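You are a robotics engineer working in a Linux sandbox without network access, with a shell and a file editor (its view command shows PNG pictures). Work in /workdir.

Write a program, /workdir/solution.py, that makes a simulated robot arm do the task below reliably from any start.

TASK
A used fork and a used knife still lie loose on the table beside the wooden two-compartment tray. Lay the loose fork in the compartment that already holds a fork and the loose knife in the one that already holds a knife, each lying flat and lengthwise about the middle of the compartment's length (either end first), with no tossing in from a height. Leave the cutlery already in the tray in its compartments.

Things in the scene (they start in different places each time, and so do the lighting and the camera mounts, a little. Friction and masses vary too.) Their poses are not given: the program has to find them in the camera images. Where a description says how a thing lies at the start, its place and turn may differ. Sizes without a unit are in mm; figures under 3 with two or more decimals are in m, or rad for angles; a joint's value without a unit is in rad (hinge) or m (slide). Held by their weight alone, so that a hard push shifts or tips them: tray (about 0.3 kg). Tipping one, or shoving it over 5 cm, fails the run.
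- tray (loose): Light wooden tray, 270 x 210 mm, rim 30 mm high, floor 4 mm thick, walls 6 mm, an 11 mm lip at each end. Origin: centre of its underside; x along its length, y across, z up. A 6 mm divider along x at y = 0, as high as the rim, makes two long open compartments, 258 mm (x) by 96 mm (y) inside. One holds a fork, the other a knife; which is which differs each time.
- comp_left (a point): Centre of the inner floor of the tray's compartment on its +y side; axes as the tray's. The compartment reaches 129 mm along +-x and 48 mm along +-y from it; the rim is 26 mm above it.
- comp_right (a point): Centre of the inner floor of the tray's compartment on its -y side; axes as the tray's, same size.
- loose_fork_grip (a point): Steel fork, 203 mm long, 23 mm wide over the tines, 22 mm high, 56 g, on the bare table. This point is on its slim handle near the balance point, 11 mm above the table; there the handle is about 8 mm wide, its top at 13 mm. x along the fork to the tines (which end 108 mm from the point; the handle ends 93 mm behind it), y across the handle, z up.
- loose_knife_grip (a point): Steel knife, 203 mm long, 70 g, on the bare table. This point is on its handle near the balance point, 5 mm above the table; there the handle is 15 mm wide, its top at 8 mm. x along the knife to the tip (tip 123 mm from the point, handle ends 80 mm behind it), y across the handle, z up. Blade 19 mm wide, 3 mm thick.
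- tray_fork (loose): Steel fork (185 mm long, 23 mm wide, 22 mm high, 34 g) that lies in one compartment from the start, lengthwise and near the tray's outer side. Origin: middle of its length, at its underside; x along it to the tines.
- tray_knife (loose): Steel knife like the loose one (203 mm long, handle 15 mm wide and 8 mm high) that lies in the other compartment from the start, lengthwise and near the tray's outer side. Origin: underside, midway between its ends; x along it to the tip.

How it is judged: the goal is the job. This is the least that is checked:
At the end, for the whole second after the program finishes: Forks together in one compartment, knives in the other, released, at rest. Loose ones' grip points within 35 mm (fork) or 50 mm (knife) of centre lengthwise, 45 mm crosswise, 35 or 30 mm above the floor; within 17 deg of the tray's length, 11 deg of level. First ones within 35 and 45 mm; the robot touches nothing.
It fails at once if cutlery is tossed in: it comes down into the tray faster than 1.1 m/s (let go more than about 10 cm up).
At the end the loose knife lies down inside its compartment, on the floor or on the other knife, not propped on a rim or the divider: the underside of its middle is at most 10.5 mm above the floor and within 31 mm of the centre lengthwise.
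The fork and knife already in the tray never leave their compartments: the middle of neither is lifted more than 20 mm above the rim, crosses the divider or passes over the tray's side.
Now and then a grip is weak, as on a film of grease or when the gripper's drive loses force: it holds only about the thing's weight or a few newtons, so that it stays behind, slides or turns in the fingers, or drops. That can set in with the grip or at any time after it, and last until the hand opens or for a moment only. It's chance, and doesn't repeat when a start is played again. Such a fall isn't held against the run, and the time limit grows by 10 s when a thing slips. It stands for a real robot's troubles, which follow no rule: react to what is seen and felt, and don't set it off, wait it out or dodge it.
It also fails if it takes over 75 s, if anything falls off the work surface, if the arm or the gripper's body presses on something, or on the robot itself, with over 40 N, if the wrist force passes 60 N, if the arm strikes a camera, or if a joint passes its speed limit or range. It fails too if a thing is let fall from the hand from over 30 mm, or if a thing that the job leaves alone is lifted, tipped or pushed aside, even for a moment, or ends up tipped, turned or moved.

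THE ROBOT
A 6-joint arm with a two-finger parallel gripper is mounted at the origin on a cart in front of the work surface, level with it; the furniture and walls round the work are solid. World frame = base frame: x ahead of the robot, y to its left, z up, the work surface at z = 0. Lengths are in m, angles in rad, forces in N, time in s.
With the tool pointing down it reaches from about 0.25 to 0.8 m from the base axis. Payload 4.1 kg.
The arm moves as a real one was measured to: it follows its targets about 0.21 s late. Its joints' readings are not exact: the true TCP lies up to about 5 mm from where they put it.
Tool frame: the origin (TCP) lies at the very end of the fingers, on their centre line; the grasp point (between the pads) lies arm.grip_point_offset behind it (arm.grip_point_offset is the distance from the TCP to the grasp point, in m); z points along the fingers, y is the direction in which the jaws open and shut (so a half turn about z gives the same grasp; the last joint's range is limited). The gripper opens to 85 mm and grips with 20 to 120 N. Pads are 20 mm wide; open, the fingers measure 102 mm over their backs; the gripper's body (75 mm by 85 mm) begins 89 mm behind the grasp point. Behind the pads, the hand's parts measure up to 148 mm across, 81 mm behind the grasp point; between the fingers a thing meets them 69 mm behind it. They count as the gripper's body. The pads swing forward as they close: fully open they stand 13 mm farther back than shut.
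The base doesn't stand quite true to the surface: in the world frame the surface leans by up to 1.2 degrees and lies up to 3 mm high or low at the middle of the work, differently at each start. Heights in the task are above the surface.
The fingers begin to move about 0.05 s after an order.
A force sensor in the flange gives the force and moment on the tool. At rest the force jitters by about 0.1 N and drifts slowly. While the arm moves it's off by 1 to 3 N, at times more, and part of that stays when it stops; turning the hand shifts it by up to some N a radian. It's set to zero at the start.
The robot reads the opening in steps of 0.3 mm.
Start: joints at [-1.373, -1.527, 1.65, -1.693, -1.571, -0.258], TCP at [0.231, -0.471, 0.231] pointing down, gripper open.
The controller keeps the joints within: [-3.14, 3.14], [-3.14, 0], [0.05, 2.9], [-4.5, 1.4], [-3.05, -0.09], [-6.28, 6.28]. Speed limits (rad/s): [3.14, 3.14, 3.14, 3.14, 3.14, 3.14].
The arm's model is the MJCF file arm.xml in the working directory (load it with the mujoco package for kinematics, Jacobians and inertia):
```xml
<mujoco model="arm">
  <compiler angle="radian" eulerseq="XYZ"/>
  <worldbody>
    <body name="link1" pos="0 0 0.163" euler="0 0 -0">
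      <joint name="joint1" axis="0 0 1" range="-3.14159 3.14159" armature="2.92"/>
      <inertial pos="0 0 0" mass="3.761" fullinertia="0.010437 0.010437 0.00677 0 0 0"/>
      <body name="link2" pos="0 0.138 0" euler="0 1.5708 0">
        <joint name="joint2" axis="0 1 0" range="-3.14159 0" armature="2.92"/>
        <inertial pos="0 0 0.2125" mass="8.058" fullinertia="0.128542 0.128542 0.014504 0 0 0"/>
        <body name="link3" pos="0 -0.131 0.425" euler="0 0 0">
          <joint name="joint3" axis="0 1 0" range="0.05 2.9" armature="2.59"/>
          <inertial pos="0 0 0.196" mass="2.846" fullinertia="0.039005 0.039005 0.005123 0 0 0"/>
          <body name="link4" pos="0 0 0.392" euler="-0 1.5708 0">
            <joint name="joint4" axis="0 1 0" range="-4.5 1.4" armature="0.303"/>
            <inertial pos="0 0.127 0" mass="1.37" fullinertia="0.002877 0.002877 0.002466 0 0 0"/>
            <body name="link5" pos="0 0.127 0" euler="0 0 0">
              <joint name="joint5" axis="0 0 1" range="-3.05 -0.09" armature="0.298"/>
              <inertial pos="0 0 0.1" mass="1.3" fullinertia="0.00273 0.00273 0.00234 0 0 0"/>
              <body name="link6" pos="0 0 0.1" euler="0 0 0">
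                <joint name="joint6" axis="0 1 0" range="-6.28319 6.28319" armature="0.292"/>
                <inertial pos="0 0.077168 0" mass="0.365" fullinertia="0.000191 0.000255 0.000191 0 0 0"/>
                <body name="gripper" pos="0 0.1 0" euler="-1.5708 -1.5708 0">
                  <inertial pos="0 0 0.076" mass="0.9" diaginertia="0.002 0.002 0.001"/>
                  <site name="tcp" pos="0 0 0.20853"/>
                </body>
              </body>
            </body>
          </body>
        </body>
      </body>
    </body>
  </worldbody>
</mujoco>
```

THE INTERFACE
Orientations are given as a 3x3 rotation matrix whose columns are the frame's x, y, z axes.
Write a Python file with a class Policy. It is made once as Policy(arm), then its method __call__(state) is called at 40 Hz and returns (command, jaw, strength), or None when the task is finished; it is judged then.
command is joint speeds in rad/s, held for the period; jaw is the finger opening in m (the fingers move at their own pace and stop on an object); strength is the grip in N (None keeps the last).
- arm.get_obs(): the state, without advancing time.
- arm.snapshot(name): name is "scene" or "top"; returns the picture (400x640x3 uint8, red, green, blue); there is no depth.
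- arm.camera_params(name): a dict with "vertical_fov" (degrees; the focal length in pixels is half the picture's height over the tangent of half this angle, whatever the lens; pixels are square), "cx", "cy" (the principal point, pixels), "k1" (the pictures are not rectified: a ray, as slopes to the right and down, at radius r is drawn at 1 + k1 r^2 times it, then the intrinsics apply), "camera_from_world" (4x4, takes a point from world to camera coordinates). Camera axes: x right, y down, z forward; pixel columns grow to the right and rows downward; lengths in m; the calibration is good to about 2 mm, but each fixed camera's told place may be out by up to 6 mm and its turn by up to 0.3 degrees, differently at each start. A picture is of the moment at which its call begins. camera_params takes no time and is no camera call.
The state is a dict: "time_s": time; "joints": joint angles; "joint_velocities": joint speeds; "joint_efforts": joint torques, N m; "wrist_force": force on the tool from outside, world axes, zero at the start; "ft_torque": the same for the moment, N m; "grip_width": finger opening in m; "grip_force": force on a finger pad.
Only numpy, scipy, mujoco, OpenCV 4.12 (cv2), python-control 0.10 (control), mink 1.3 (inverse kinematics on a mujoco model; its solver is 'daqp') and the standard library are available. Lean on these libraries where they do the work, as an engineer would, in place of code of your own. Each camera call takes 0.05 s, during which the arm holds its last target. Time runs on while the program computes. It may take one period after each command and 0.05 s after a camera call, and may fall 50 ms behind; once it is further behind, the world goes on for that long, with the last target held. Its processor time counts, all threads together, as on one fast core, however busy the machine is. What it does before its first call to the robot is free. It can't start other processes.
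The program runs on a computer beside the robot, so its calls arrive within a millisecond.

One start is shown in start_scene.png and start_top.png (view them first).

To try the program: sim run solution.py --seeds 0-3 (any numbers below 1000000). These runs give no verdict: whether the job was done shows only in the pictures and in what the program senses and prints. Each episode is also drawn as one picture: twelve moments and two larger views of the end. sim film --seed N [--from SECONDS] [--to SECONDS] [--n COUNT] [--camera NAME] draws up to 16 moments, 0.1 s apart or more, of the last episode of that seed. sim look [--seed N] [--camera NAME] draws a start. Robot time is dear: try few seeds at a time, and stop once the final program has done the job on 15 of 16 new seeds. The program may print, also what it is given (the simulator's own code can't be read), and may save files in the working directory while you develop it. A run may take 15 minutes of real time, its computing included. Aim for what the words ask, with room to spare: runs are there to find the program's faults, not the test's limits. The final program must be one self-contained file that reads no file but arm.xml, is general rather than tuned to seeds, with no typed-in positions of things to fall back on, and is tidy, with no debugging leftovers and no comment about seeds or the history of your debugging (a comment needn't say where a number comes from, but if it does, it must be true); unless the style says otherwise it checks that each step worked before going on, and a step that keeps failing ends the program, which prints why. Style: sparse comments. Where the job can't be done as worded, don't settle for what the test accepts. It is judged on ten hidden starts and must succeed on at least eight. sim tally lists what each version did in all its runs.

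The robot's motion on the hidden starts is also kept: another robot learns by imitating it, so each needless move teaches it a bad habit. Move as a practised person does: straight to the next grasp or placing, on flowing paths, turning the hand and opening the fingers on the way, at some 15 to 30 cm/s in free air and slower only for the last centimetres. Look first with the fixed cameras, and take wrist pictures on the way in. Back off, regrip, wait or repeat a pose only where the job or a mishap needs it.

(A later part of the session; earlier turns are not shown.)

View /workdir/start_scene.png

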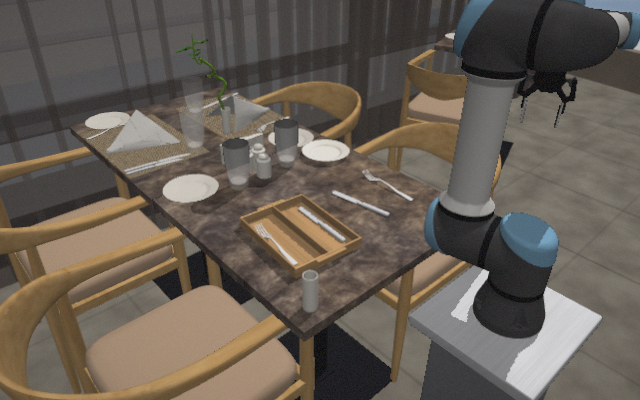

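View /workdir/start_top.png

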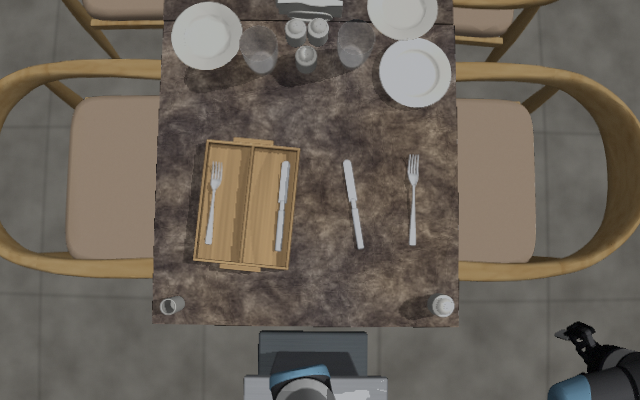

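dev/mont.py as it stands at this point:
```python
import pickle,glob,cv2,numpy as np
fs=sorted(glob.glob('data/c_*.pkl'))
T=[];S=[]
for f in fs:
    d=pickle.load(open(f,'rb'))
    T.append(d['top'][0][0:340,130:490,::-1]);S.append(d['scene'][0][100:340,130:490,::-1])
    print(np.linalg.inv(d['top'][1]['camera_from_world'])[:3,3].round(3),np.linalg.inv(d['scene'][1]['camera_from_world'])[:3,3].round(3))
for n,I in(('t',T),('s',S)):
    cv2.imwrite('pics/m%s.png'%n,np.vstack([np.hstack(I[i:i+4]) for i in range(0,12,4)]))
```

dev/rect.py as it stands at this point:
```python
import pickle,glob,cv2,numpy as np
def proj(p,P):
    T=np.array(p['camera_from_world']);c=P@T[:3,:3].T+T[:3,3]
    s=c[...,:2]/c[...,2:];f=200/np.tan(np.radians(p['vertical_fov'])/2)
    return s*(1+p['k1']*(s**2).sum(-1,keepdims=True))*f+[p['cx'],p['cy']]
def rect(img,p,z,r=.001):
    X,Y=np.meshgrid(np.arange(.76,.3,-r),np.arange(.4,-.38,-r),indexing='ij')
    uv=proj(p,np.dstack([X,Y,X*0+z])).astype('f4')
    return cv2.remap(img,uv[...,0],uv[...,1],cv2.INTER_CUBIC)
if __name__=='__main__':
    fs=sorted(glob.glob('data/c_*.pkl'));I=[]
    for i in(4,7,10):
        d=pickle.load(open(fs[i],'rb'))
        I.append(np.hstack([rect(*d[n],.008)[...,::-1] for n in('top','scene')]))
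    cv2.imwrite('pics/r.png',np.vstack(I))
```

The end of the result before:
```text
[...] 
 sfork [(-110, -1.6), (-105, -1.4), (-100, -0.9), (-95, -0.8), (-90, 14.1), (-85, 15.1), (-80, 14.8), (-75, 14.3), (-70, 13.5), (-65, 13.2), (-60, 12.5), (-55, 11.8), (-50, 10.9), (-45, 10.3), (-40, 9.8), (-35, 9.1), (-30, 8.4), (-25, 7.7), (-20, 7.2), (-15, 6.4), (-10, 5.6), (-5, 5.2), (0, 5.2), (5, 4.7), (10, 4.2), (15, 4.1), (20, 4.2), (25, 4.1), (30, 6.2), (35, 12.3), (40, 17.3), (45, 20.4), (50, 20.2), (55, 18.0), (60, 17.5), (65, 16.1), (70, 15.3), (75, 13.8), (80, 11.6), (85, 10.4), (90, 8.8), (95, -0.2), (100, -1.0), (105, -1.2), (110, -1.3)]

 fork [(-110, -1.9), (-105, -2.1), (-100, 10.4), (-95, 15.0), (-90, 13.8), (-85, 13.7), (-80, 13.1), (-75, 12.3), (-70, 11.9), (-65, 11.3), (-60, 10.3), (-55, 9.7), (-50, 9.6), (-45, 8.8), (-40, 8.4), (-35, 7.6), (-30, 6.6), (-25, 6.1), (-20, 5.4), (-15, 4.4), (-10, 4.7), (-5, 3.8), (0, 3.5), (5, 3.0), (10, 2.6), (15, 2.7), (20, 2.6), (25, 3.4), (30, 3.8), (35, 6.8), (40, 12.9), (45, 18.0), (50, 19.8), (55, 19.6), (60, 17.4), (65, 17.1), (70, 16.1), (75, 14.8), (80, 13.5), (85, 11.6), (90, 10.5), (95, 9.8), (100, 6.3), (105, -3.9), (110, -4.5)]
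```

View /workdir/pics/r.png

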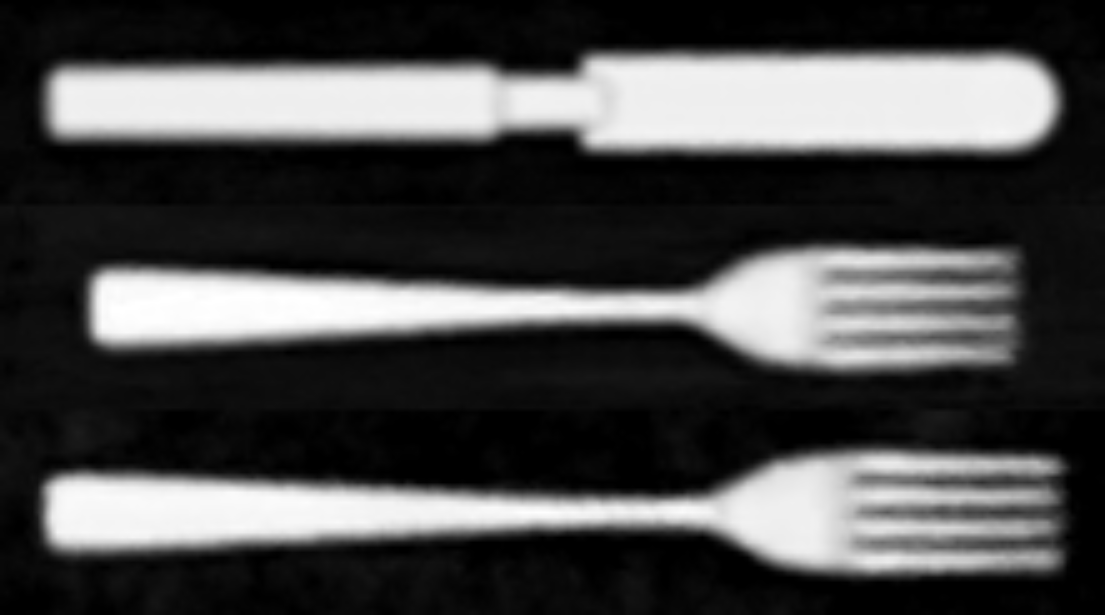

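```bash
cd /workdir; cat > dev/a_vision.py <<'E'
"""Lay the loose fork and knife beside their like in the two-compartment tray."""
from dataclasses import dataclass, replace

import cv2
import mujoco
import numpy as np
from scipy.optimize import least_squares

cv2.setNumThreads(1)

DT = 0.025
TRAY_HALF = np.array([0.135, 0.105])
WALL, FLOOR, RIM = 0.006, 0.004, 0.030
SEARCH_X, SEARCH_Y = (0.24, 0.88), (-0.46, 0.46)


def rot(yaw):
    c, s = np.cos(yaw), np.sin(yaw)
    return np.array([[c, -s], [s, c]])


def wrap(angle, period=2 * np.pi):
    return (angle + period / 2) % period - period / 2


def lattice(xs, ys):
    return np.stack(np.meshgrid(xs, ys, indexing="ij"), axis=-1)


def at_height(xy, z):
    return np.concatenate([xy, np.broadcast_to(z, xy.shape[:-1])[..., None]], axis=-1)


def unit(values):
    values = values - values.mean()
    return values / (np.linalg.norm(values) + 1e-9)


class Shape:
    """Outline of a piece; rows are (place along it, width, height of top, share that is steel), in mm."""

    def __init__(self, kind, rows, grip, grip_width, stretch=1.0):
        self.kind, self.grip, self.grip_width = kind, grip, grip_width
        s, width, top, fill = np.array(rows, float).T
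        s, width, top = s * stretch / 1000, width / 1000, top / 1000
        self.half = s[-1]
        self.width = lambda at: np.interp(at, s, width)
        self.top = lambda at: np.interp(at, s, top)
        grid = lattice(np.linspace(-0.112, 0.112, 113), np.linspace(-0.018, 0.018, 19))
        along, across = grid[..., 0], np.abs(grid[..., 1])
        inside = np.minimum(self.width(along) / 2 - across, self.half - np.abs(along))
        self.mask = (np.clip(inside / 0.003 + 0.5, 0, 1) * np.interp(along, s, fill)).astype("f4")
        self.points = at_height(grid, self.top(along))


KNIFE_ROWS = [(-101.5, 15, 7, 1), (-12, 15, 7, 1), (-10, 11, 6, 1), (5, 11, 5, 1), (7, 19, 3, 1),
              (93, 19, 3, 1), (101.5, 8, 3, 1)]
FORK_ROWS = [(-101.5, 16, 4, 1), (-50, 11.5, 8, 1), (-8, 6.5, 13, 1), (15, 5, 13, 1), (31, 6, 9, 1),
             (48, 22, 4, 1), (57, 23, 4, 1), (60, 23, 4, 0.85), (80, 23, 10, 0.72), (101.5, 22, 21, 0.5)]
KNIFE = Shape("knife", KNIFE_ROWS, grip=-0.0215, grip_width=0.015)
FORK = Shape("fork", FORK_ROWS, grip=-0.008, grip_width=0.008)
SHORT_FORK = Shape("fork", FORK_ROWS, grip=-0.008, grip_width=0.008, stretch=185 / 203)


@dataclass
class Piece:
    """Pose of the underside of a piece's middle; slope is the rise per length towards its tip."""
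    shape: Shape
    xy: np.ndarray
    yaw: float
    z: float = 0.0
    slope: float = 0.0
    score: float = 0.0

    def along(self, s):
        return self.xy + np.multiply.outer(s, rot(self.yaw)[:, 0])

    def world_points(self):
        p = self.shape.points
        xy = (p[..., :2] * [1 / np.hypot(1, self.slope), 1]) @ rot(self.yaw).T + self.xy
        return at_height(xy, self.z + p[..., 2] + p[..., 0] * np.sin(np.arctan(self.slope)))

    def gap(self, xy):
        """Distance from points to the outline, negative inside it."""
        local = (xy - self.xy) @ rot(self.yaw)
        side = np.abs(local[..., 1]) - self.shape.width(local[..., 0]) / 2
        return np.maximum(side, np.abs(local[..., 0]) - self.shape.half)


@dataclass
class Tray:
    xy: np.ndarray
    yaw: float

    def local(self, xy):
        return (xy - self.xy) @ rot(self.yaw)

    def world(self, xy):
        return xy @ rot(self.yaw).T + self.xy

    def side(self, xy):
        """+1 or -1 for the compartment that a point is in, 0 outside the tray."""
        local = self.local(xy)
        return int(np.sign(local[1])) if np.all(np.abs(local) < TRAY_HALF) else 0

    def gap(self, xy):
        """Distance from points to the nearest wall or the divider, negative on them."""
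        local = np.abs(self.local(xy))
        outside = (local - TRAY_HALF).max(axis=-1)
        return np.maximum(outside, np.minimum(-outside - WALL, local[..., 1] - WALL / 2))

    def ground(self, xy):
        inside = np.all(np.abs(self.local(xy)) < TRAY_HALF, axis=-1)
        return np.where(self.gap(xy) < 0, RIM, FLOOR * inside)


class Shot:
    """One picture, as maps of how much each pixel looks like steel and like wood."""

    def __init__(self, image, params):
        self.pose = np.asarray(params["camera_from_world"], float)
        self.focal = image.shape[0] / 2 / np.tan(np.radians(params["vertical_fov"]) / 2)
        self.centre, self.k1 = np.array([params["cx"], params["cy"]]), params["k1"]
        r, g, b = cv2.split(image.astype("f4"))
        self.steel = cv2.GaussianBlur(b - np.maximum(r - b, 0), (0, 0), 0.6)
        self.wood = cv2.GaussianBlur((r + g - 2 * b) / (r + g + b + 10), (0, 0), 0.6)

    def project(self, points):
        cam = points @ self.pose[:3, :3].T + self.pose[:3, 3]
        ray = cam[..., :2] / cam[..., 2:]
        return ray * (1 + self.k1 * (ray ** 2).sum(-1, keepdims=True)) * self.focal + self.centre

    def sample(self, layer, points):
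        return cv2.remap(layer, self.project(points).astype("f4"), None, cv2.INTER_LINEAR,
                         borderMode=cv2.BORDER_REPLICATE)


def refine(residual, scales):
    """Least squares over steps of the given sizes, with slopes taken wide enough to span pixels."""
    scales = np.array(scales)

    def jacobian(x):
        here = residual(x * scales)
        return np.stack([(residual((x + d) * scales) - here) / 0.3 for d in 0.3 * np.eye(len(x))], axis=1)

    fit = least_squares(lambda x: residual(x * scales), np.zeros(len(scales)), jacobian,
                        method="lm", x_scale=1.0, max_nfev=8, ftol=2e-3)
    return fit.x * scales, 1 - fit.cost


def box_kernel(half, margin, yaw, cell):
    """Mean over a rectangle less the mean over a band around it."""
    n = int(np.hypot(*(half + margin)) / cell) + 1
    cells = np.arange(-n, n + 1) * cell
    out = (np.abs(lattice(cells, cells) @ rot(yaw)) - half).max(axis=-1)
    core = np.clip(0.5 - out / cell, 0, 1)
    band = np.clip(0.5 - (out - margin) / cell, 0, 1) - core
    return (core / core.sum() - band / band.sum()).astype("f4")


TRAY_CELL, BAR_CELL = 0.008, 0.004
TRAY_YAWS, BAR_YAWS = np.radians(np.arange(-90, 90, 6)), np.radians(np.arange(-90, 90, 4))
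TRAY_KERNELS = [box_kernel(TRAY_HALF, 0.016, yaw, TRAY_CELL) for yaw in TRAY_YAWS]
BAR_KERNELS = [box_kernel(np.array([0.098, 0.006]), 0.010, yaw, BAR_CELL) for yaw in BAR_YAWS]


def search_grid(cell):
    return lattice(np.arange(*SEARCH_X, cell), np.arange(*SEARCH_Y, cell))


def find_tray(shot, guess=None):
    if guess is None:
        grid = search_grid(TRAY_CELL)
        wood = shot.sample(shot.wood, at_height(grid, RIM))
        scores = np.array([cv2.filter2D(wood, -1, k) for k in TRAY_KERNELS])
        k, i, j = np.unravel_index(scores.argmax(), scores.shape)
        guess = Tray(grid[i, j], TRAY_YAWS[k])

    # Cross-sections of the outer edge, clear of the lips.
    hx, hy = TRAY_HALF
    spots = [((x, sign * hy), (0, sign)) for sign in (-1, 1) for x in np.linspace(-0.12, 0.12, 16)]
    spots += [((sign * hx, side * y), (sign, 0)) for sign in (-1, 1) for side in (-1, 1)
              for y in np.linspace(0.06, 0.095, 4)]
    spot, normal = np.array(spots, float).transpose(1, 0, 2)
    tray = guess
    for reach in (0.016, 0.006):
        steps = np.arange(-reach, reach, 0.0005)
        lines = tray.world(spot[:, None] + normal[:, None] * steps[:, None])
        wood = shot.sample(shot.wood, at_height(lines, RIM))
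        fall = wood[:, :-6] - wood[:, 6:]
        offset, clear = steps[fall.argmax(axis=1) + 3], fall.max(axis=1) > 0.03
        rows = np.column_stack([normal, spot[:, 0] * normal[:, 1] - spot[:, 1] * normal[:, 0]])
        fit = least_squares(lambda x: (rows @ x - offset) * clear, np.zeros(3), lambda x: rows * clear[:, None],
                            loss="soft_l1", f_scale=0.0007, max_nfev=12)
        tray = Tray(tray.world(fit.x[:2]), tray.yaw + fit.x[2])
    return tray if np.mean(clear & (np.abs(fit.fun) < 0.003)) > 0.5 else None


def settle(piece, tray):
    """Give a piece the height and slope at which it rests on the table or the tray."""
    s = np.linspace(-1, 1, 67) * (piece.shape.half - 0.004)
    ground, arm = tray.ground(piece.along(s)), s - piece.shape.grip
    slopes = np.linspace(-0.5, 0.5, 101)
    heights = (ground - slopes[:, None] * arm).max(axis=1)
    k = np.argmin(heights + 1e-6 * np.abs(slopes))
    return replace(piece, z=heights[k] - slopes[k] * piece.shape.grip, slope=slopes[k])


def fit_piece(shot, piece, others=()):
    """Refine a piece's place and turn, ignoring the pixels that other pieces explain."""
    xy = piece.world_points()[..., :2]
    keep = np.ones(xy.shape[:2], bool)
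    for other in others:
        keep &= other.gap(xy) > 0.003
    if piece.shape.mask[keep].sum() < 0.3 * piece.shape.mask.sum():
        return replace(piece, score=0.0)
    model = unit(piece.shape.mask[keep])

    def moved(x):
        return replace(piece, xy=piece.xy + rot(piece.yaw) @ x[:2], yaw=piece.yaw + x[2])

    x, score = refine(lambda x: unit(shot.sample(shot.steel, moved(x).world_points())[keep]) - model,
                      (0.002, 0.001, 0.015))
    return replace(moved(x), score=score)


def identify(shot, tray, xy, yaw, others):
    """The kind, end and pose that best explain a bright bar."""
    grid = lattice(np.arange(-76, 77) * 0.002, np.arange(-13, 14) * 0.002)
    z = settle(Piece(KNIFE, xy, yaw), tray).z + 0.006
    best = {}
    for turn in yaw + np.radians([-2.5, 0, 2.5]):
        points = grid @ rot(turn).T + xy
        patch = shot.sample(shot.steel, at_height(points, z))
        for other in others:
            patch[other.gap(points) < 0.003] = np.percentile(patch, 30)
        for shape in (KNIFE, FORK, SHORT_FORK):
            for end in (1, -1):
                match = cv2.matchTemplate(patch, shape.mask[::end].copy(), cv2.TM_CCOEFF_NORMED)
                _, score, _, (j, i) = cv2.minMaxLoc(match)
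                if score > best.get((shape, end), Piece(shape, xy, 0, score=-2)).score:
                    best[shape, end] = Piece(shape, points[i + 56, j + 9], turn + (end < 0) * np.pi, score=score)
    leaders = sorted(best.values(), key=lambda p: -p.score)[:2]
    if leaders[0].score < 0.45:
        return leaders[0]
    fits = [fit_piece(shot, settle(p, tray), others) for p in leaders]
    return settle(max(fits, key=lambda p: p.score), tray)


def find_pieces(shot, tray):
    grid = search_grid(BAR_CELL)
    steel = shot.sample(shot.steel, at_height(grid, 0.008))
    thin = cv2.morphologyEx(steel, cv2.MORPH_TOPHAT, cv2.getStructuringElement(cv2.MORPH_ELLIPSE, (13, 13)))
    scores = np.array([cv2.filter2D(np.minimum(thin, 110), -1, k) for k in BAR_KERNELS])
    pieces = []
    for _ in range(12):
        k, i, j = np.unravel_index(scores.argmax(), scores.shape)
        if scores[k, i, j] < 12 or len(pieces) == 4:
            break
        piece = identify(shot, tray, grid[i, j], BAR_YAWS[k], pieces)
        bar = Piece(KNIFE, grid[i, j], BAR_YAWS[k])
        if piece.score > 0.68:
            pieces.append(piece)
            bar = piece
        near = np.abs((grid - bar.xy) @ rot(bar.yaw))
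        alike = np.abs(wrap(BAR_YAWS - bar.yaw, np.pi)) < 0.3
        for layer in np.flatnonzero(alike):
            scores[layer][(near[..., 0] < 0.16) & (near[..., 1] < 0.011)] = 0
    return [fit_piece(shot, p, [o for o in pieces if o is not p]) for p in pieces]
E
cat > dev/tv.py <<'E'
import sys,glob,pickle,time,numpy as np,cv2
import a_vision as V
fs=sorted(glob.glob('data/c_*.pkl'));O=[]
for f in fs:
    d=pickle.load(open(f,'rb'));t=time.process_time()
    s=V.Shot(*d['top']);tr=V.find_tray(s);t1=time.process_time();ps=V.find_pieces(s,tr)
    print('%.2f %.2f'%(t1-t,time.process_time()-t1),tr.xy.round(3),round(tr.yaw,2),[(p.shape.kind,round(p.shape.half*2000),tr.side(p.xy),round(float(p.score),2),round(p.z*1e3)) for p in ps])
    s2=V.Shot(*d['scene'])
    print('     scene',[( ((q:=V.fit_piece(s2,V.fit_piece(s2,p))).xy-p.xy).round(3).tolist(),round(float(q.score),2)) for p in ps])
    im=cv2.resize(d['top'][0][...,::-1],None,fx=2,fy=2)
    dr=lambda P,c:cv2.polylines(im,[np.round((s.project(P)*2+.5)*8).astype('i4')],True,c,1,16,3)
    dr(V.at_height(tr.world(V.TRAY_HALF*[[1,1],[1,-1],[-1,-1],[-1,1]]),.03),(0,255,0))
    for p in ps:
        dr(V.at_height(p.along(np.array([-p.shape.half,p.shape.half])),p.z+.006),(0,0,255) if p.shape.kind=='fork' else (255,0,0))
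        cv2.circle(im,tuple(int(v) for v in s.project(V.at_height(p.along(p.shape.half),.01))*2),4,(0,255,255))
    O.append(im[170:600,280:940])
cv2.imwrite('pics/r.png',np.vstack([np.hstack(O[i:i+3]) for i in range(0,12,3)]))
E
OMP_NUM_THREADS=1 python dev/tv.py
```

View /workdir/pics/r.png

```text
0.03 0.17 [0.569 0.208] 0.13 [('knife', 203, 1, 0.98, 4), ('knife', 203, 0, 0.97, 0), ('fork', 203, 0, 0.97, 0), ('fork', 185, -1, 0.98, 4)]
     scene [([0.002, -0.002], 0.96), ([0.002, -0.001], 0.93), ([0.003, 0.005], 0.84), ([-0.003, -0.001], 0.84)]
0.03 0.18 [0.549 0.174] -0.12 [('knife', 203, 1, 0.97, 4), ('knife', 203, 0, 0.97, 0), ('fork', 185, -1, 0.97, 4), ('fork', 203, 0, 0.97, 0)]
     scene [([-0.011, 0.006], 0.97), ([-0.02, 0.02], 0.92), ([-0.01, 0.01], 0.89), ([-0.007, -0.003], 0.36)]
0.03 0.16 [0.582 0.146] 0.03 [('knife', 203, 0, 0.97, 0), ('knife', 203, 1, 0.98, 4), ('fork', 203, 0, 0.96, 0), ('fork', 185, -1, 0.97, 4)]
     scene [([0.001, 0.009], 0.96), ([0.005, 0.005], 0.93), ([-0.006, 0.009], 0.76), ([0.008, 0.007], 0.84)]
0.03 0.18 [0.54  0.228] -0.15 [('knife', 203, 0, 0.97, 0), ('knife', 203, 1, 0.98, 4), ('fork', 185, -1, 0.98, 4), ('fork', 203, 0, 0.97, 0)]
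     scene [([-0.017, 0.006], 0.91), ([-0.008, -0.007], 0.96), ([-0.014, -0.004], 0.87), ([0.003, 0.006], 0.42)]
Traceback (most recent call last):
  File "/workdir/dev/tv.py", line 6, in <module>
    s=V.Shot(*d['top']);tr=V.find_tray(s);t1=time.process_time();ps=V.find_pieces(s,tr)
                                                                    ~~~~~~~~~~~~~^^^^^^
  File "/workdir/dev/a_vision.py", line 260, in find_pieces
    piece = identify(shot, tray, grid[i, j], BAR_YAWS[k], pieces)
  File "/workdir/dev/a_vision.py", line 230, in identify
    z = settle(Piece(KNIFE, xy, yaw), tray).z + 0.006
        ~~~~~~^^^^^^^^^^^^^^^^^^^^^^^^^^^^^
  File "/workdir/dev/a_vision.py", line 202, in settle
    ground, arm = tray.ground(piece.along(s)), s - piece.shape.grip
                  ^^^^^^^^^^^
AttributeError: 'NoneType' object has no attribute 'ground'
```

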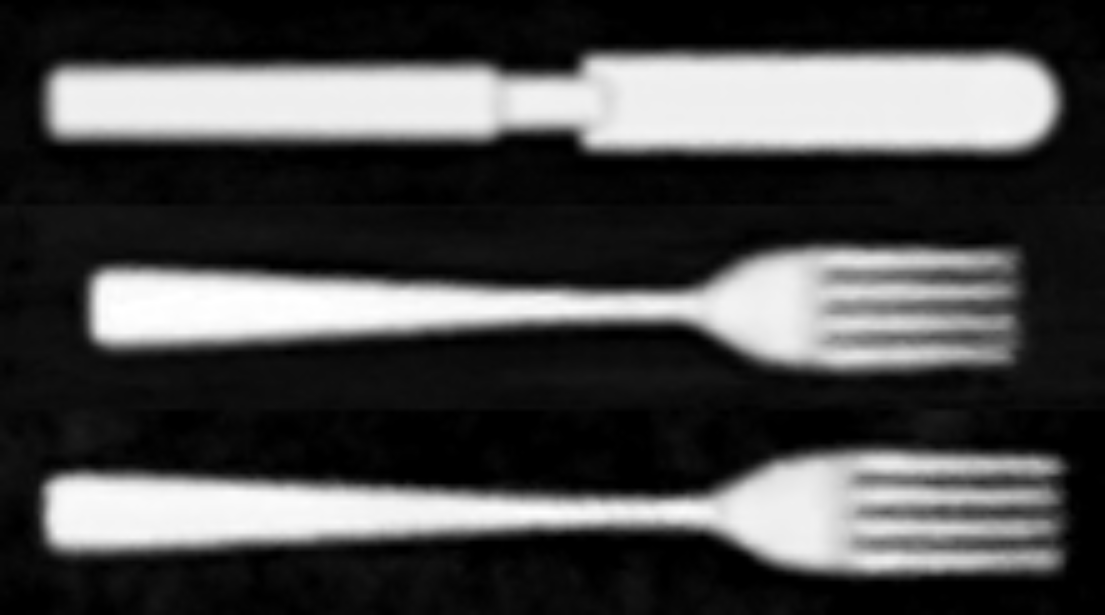

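```bash
cd /workdir; cat > dev/t2.py <<'E'
import glob,pickle,numpy as np,cv2
from a_vision import *
for f in sorted(glob.glob('data/c_*.pkl')):
    s=Shot(*pickle.load(open(f,'rb'))['top']);grid=search_grid(TRAY_CELL)
    wood=s.sample(s.wood,at_height(grid,RIM));sc=np.array([cv2.filter2D(wood,-1,k) for k in TRAY_KERNELS])
    k,i,j=np.unravel_index(sc.argmax(),sc.shape);print(grid[i,j],TRAY_YAWS[k].round(2),sc.max(),find_tray(s))
E
python dev/t2.py
```

```text
[0.568 0.212] 0.1 0.08976758 Tray(xy=array([0.56881739, 0.208376  ]), yaw=np.float64(0.13295906974792032))
[0.552 0.172] -0.1 0.0849139 Tray(xy=array([0.5488728 , 0.17381814]), yaw=np.float64(-0.12383537328760683))
[0.584 0.148] 0.0 0.07718276 Tray(xy=array([0.58162304, 0.14645963]), yaw=np.float64(0.027403507340751948))
[0.544 0.228] -0.1 0.07189714 Tray(xy=array([0.54027762, 0.22757901]), yaw=np.float64(-0.14899046233800942))
[ 0.832 -0.428] -1.57 0.074384704 None
[0.624 0.06 ] -0.1 0.073350504 None
[0.568 0.18 ] -0.1 0.093621306 None
[0.576 0.204] 0.0 0.071984135 None
[ 0.832 -0.428] -1.57 0.07114969 None
[0.56  0.244] 0.1 0.079727314 Tray(xy=array([0.55937887, 0.24085904]), yaw=np.float64(0.07944987963669449))
[0.528 0.22 ] -0.1 0.09543606 None
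[0.616 0.188] -0.1 0.08124648 None
```

```bash
cd /workdir; cat > dev/t2.py <<'E'
import glob,pickle,numpy as np,cv2
from a_vision import *
np.set_printoptions(linewidth=200,precision=2,suppress=True)
fs=sorted(glob.glob('data/c_*.pkl'));O=[]
for i,tr in((0,Tray(np.array([.569,.208]),.133)),(5,Tray(np.array([.624,.06]),-.13)),(6,Tray(np.array([.568,.18]),-.07)),(7,Tray(np.array([.576,.204]),-.03))):
    s=Shot(*pickle.load(open(fs[i],'rb'))['top'])
    w=s.sample(s.wood,at_height(tr.world(lattice(np.arange(-.17,.17,.0005),np.arange(-.13,.13,.0005))),RIM))
    print(np.percentile(w,[10,30,50,70,90]));O.append(np.clip(w*600,0,255).astype('u1'))
cv2.imwrite('pics/r.png',np.hstack(O))
E
python dev/t2.py
```

View /workdir/pics/r.png

```text
[0.09 0.13 0.25 0.26 0.27]
[0.07 0.11 0.18 0.2  0.22]
[0.06 0.11 0.23 0.24 0.25]
[0.06 0.09 0.17 0.19 0.21]
```

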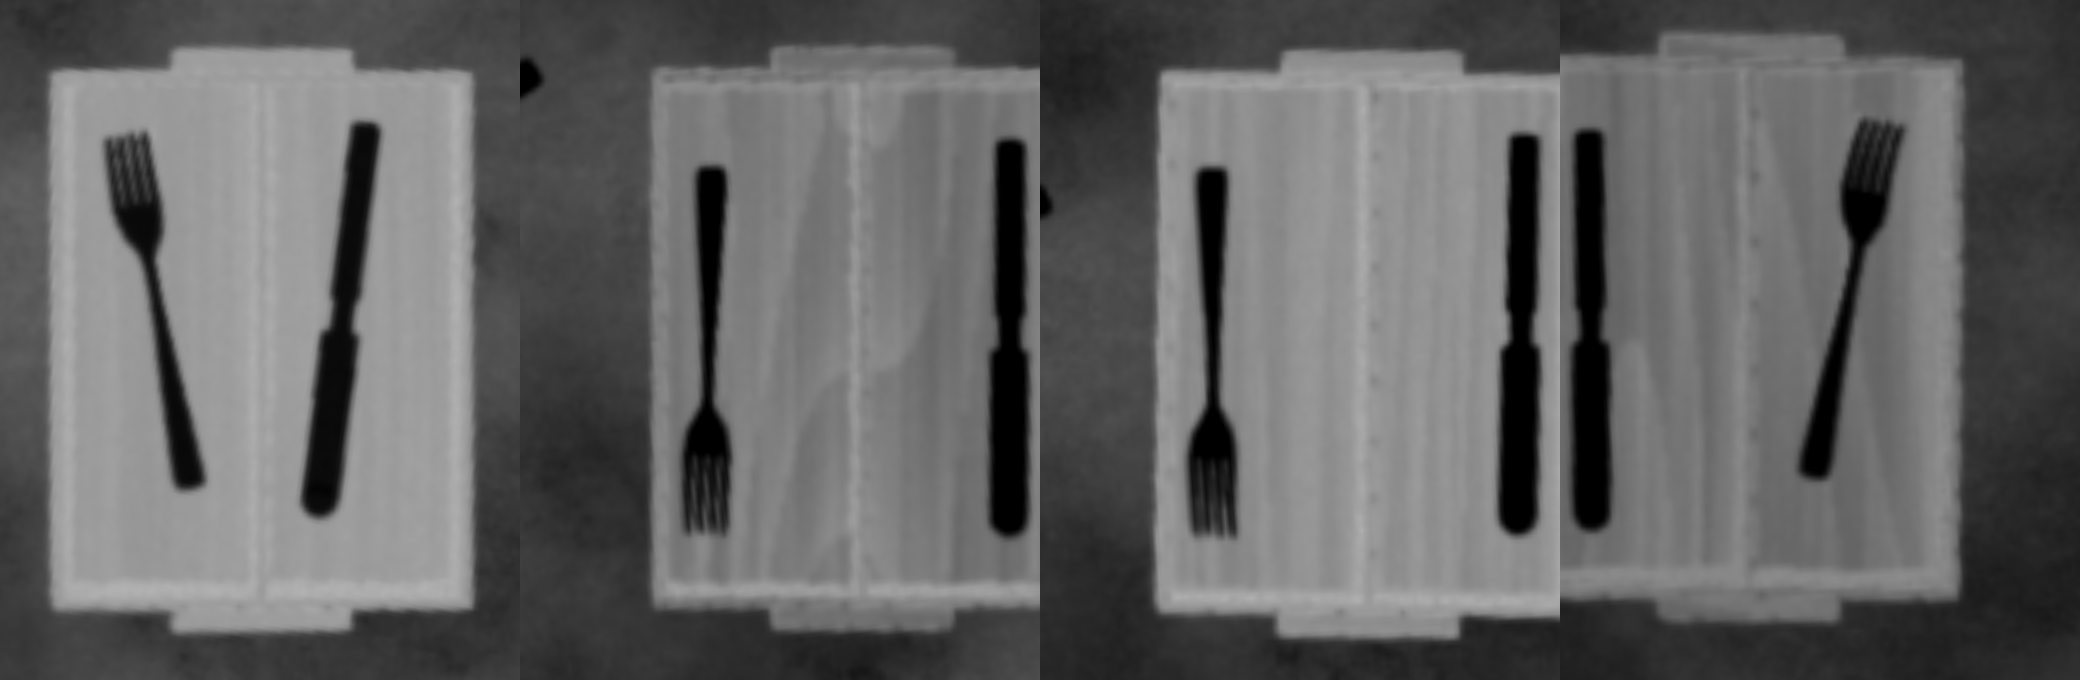

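```bash
cd /workdir; python - <<'E'
p='dev/a_vision.py';s=open(p).read()
s=s.replace('''        wood = shot.sample(shot.wood, at_height(grid, RIM))
        scores = np.array([cv2.filter2D(wood, -1, k) for k in TRAY_KERNELS])
''','''        wood = cv2.morphologyEx(shot.sample(shot.wood, at_height(grid, RIM)), cv2.MORPH_CLOSE, np.ones((5, 5)))
        wood = np.maximum(wood - np.median(wood), 0)
        scores = np.array([cv2.filter2D(wood, -1, k, borderType=cv2.BORDER_CONSTANT) for k in TRAY_KERNELS])
''')
s=s.replace('''    for reach in (0.016, 0.006):''','''    for reach in (0.014, 0.006):''')
s=s.replace('''        wood = shot.sample(shot.wood, at_height(lines, RIM))
''','''        facing = ((shot.eye[:2] - tray.world(spot)) @ rot(tray.yaw) * normal).sum(axis=1) > 0
        wood = shot.sample(shot.wood, at_height(lines, np.where(facing, 0, RIM)[:, None]))
        wood = np.maximum(wood, wood[:, -1:])
''')
s=s.replace("fall.max(axis=1) > 0.03","fall.max(axis=1) > 0.02")
s=s.replace('''        self.focal =''','''        self.eye = np.linalg.inv(self.pose)[:3, 3]
        self.focal =''')
open(p,'w').write(s)
E
OMP_NUM_THREADS=1 python dev/tv.py
```

View /workdir/pics/r.png

```text
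0.04 0.19 [0.569 0.209] 0.13 [('knife', 203, 1, 0.98, 4), ('knife', 203, 0, 0.97, 0), ('fork', 203, 0, 0.97, 0), ('fork', 185, -1, 0.98, 4)]
     scene [([0.002, -0.002], 0.96), ([0.002, -0.001], 0.93), ([0.003, 0.005], 0.84), ([-0.003, -0.001], 0.84)]
0.04 0.19 [0.549 0.175] -0.12 [('knife', 203, 1, 0.97, 4), ('knife', 203, 0, 0.97, 0), ('fork', 185, -1, 0.97, 4), ('fork', 203, 0, 0.97, 0)]
     scene [([-0.011, 0.006], 0.97), ([-0.02, 0.02], 0.92), ([-0.01, 0.01], 0.89), ([-0.007, -0.003], 0.36)]
0.03 0.17 [0.582 0.147] 0.03 [('knife', 203, 0, 0.97, 0), ('knife', 203, 1, 0.98, 4), ('fork', 203, 0, 0.96, 0), ('fork', 185, -1, 0.97, 4)]
     scene [([0.001, 0.009], 0.96), ([0.005, 0.005], 0.93), ([-0.006, 0.009], 0.76), ([0.008, 0.007], 0.84)]
0.03 0.18 [0.541 0.229] -0.15 [('knife', 203, 0, 0.97, 0), ('knife', 203, 1, 0.98, 4), ('fork', 185, -1, 0.98, 4), ('fork', 203, 0, 0.97, 0)]
     scene [([-0.017, 0.006], 0.91), ([-0.008, -0.007], 0.96), ([-0.014, -0.004], 0.87), ([0.003, 0.006], 0.42)]
0.03 0.17 [0.552 0.111] -0.07 [('knife', 203, -1, 0.97, 4), ('knife', 203, 0, 0.97, 0), ('fork', 203, 0, 0.96, 0), ('fork', 185, 1, 0.97, 4)]
     scene [([0.007, 0.001], 0.96), ([0.006, 0.002], 0.95), ([-0.001, 0.007], 0.78), ([0.014, -0.0], 0.9)]
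0.03 0.18 [0.628 0.101] -0.13 [('knife', 203, 1, 0.97, 4), ('knife', 203, 0, 0.98, 0), ('fork', 203, 0, 0.97, 0), ('fork', 185, -1, 0.97, 4)]
     scene [([0.006, -0.0], 0.96), ([0.012, -0.006], 0.91), ([0.01, -0.005], 0.87), ([0.01, -0.001], 0.87)]
0.03 0.19 [0.572 0.216] -0.08 [('knife', 203, 1, 0.98, 4), ('knife', 203, 0, 0.98, 0), ('fork', 203, 0, 0.97, 0), ('fork', 185, -1, 0.98, 4)]
     scene [([-0.003, -0.003], 0.96), ([-0.017, 0.011], 0.91), ([-0.011, 0.002], 0.91), ([-0.005, 0.001], 0.89)]
0.03 0.19 [0.569 0.169] -0.04 [('knife', 203, 0, 0.97, 0), ('knife', 203, -1, 0.97, 4), ('fork', 203, 0, 0.97, 0), ('fork', 185, 1, 0.96, 4)]
     scene [([0.01, 0.0], 0.91), ([0.01, -0.0], 0.95), ([0.003, 0.001], 0.79), ([0.009, 0.002], 0.9)]
0.03 0.19 [0.559 0.169] 0.08 [('knife', 203, -1, 0.97, 4), ('knife', 203, 0, 0.98, 0), ('fork', 203, 0, 0.96, 0), ('fork', 185, 1, 0.97, 4)]
     scene [([0.011, -0.003], 0.94), ([0.013, -0.006], 0.92), ([0.018, -0.003], 0.82), ([0.006, -0.001], 0.85)]
0.03 0.19 [0.559 0.242] 0.08 [('knife', 203, -1, 0.97, 4), ('knife', 203, 0, 0.97, 0), ('fork', 185, 1, 0.96, 4), ('fork', 203, 0, 0.96, 0)]
     scene [([-0.013, 0.004], 0.94), ([-0.011, 0.002], 0.91), ([-0.011, 0.004], 0.93), ([-0.008, 0.006], 0.82)]
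0.03 0.20 [0.523 0.183] -0.14 [('knife', 203, -1, 0.98, 4), ('knife', 203, 0, 0.98, 0), ('fork', 185, 1, 0.94, 4), ('fork', 203, 0, 0.97, 0)]
     scene [([-0.002, 0.007], 0.95), ([0.002, 0.005], 0.88), ([-0.001, 0.007], 0.92), ([0.005, 0.007], 0.8)]
0.03 0.19 [0.619 0.227] -0.11 [('knife', 203, 0, 0.97, 0), ('knife', 203, 1, 0.98, 4), ('fork', 185, -1, 0.97, 4), ('fork', 203, 0, 0.96, 0)]
     scene [([-0.0, -0.001], 0.92), ([0.004, -0.004], 0.96), ([0.011, -0.002], 0.9), ([-0.003, 0.0], 0.83)]
```

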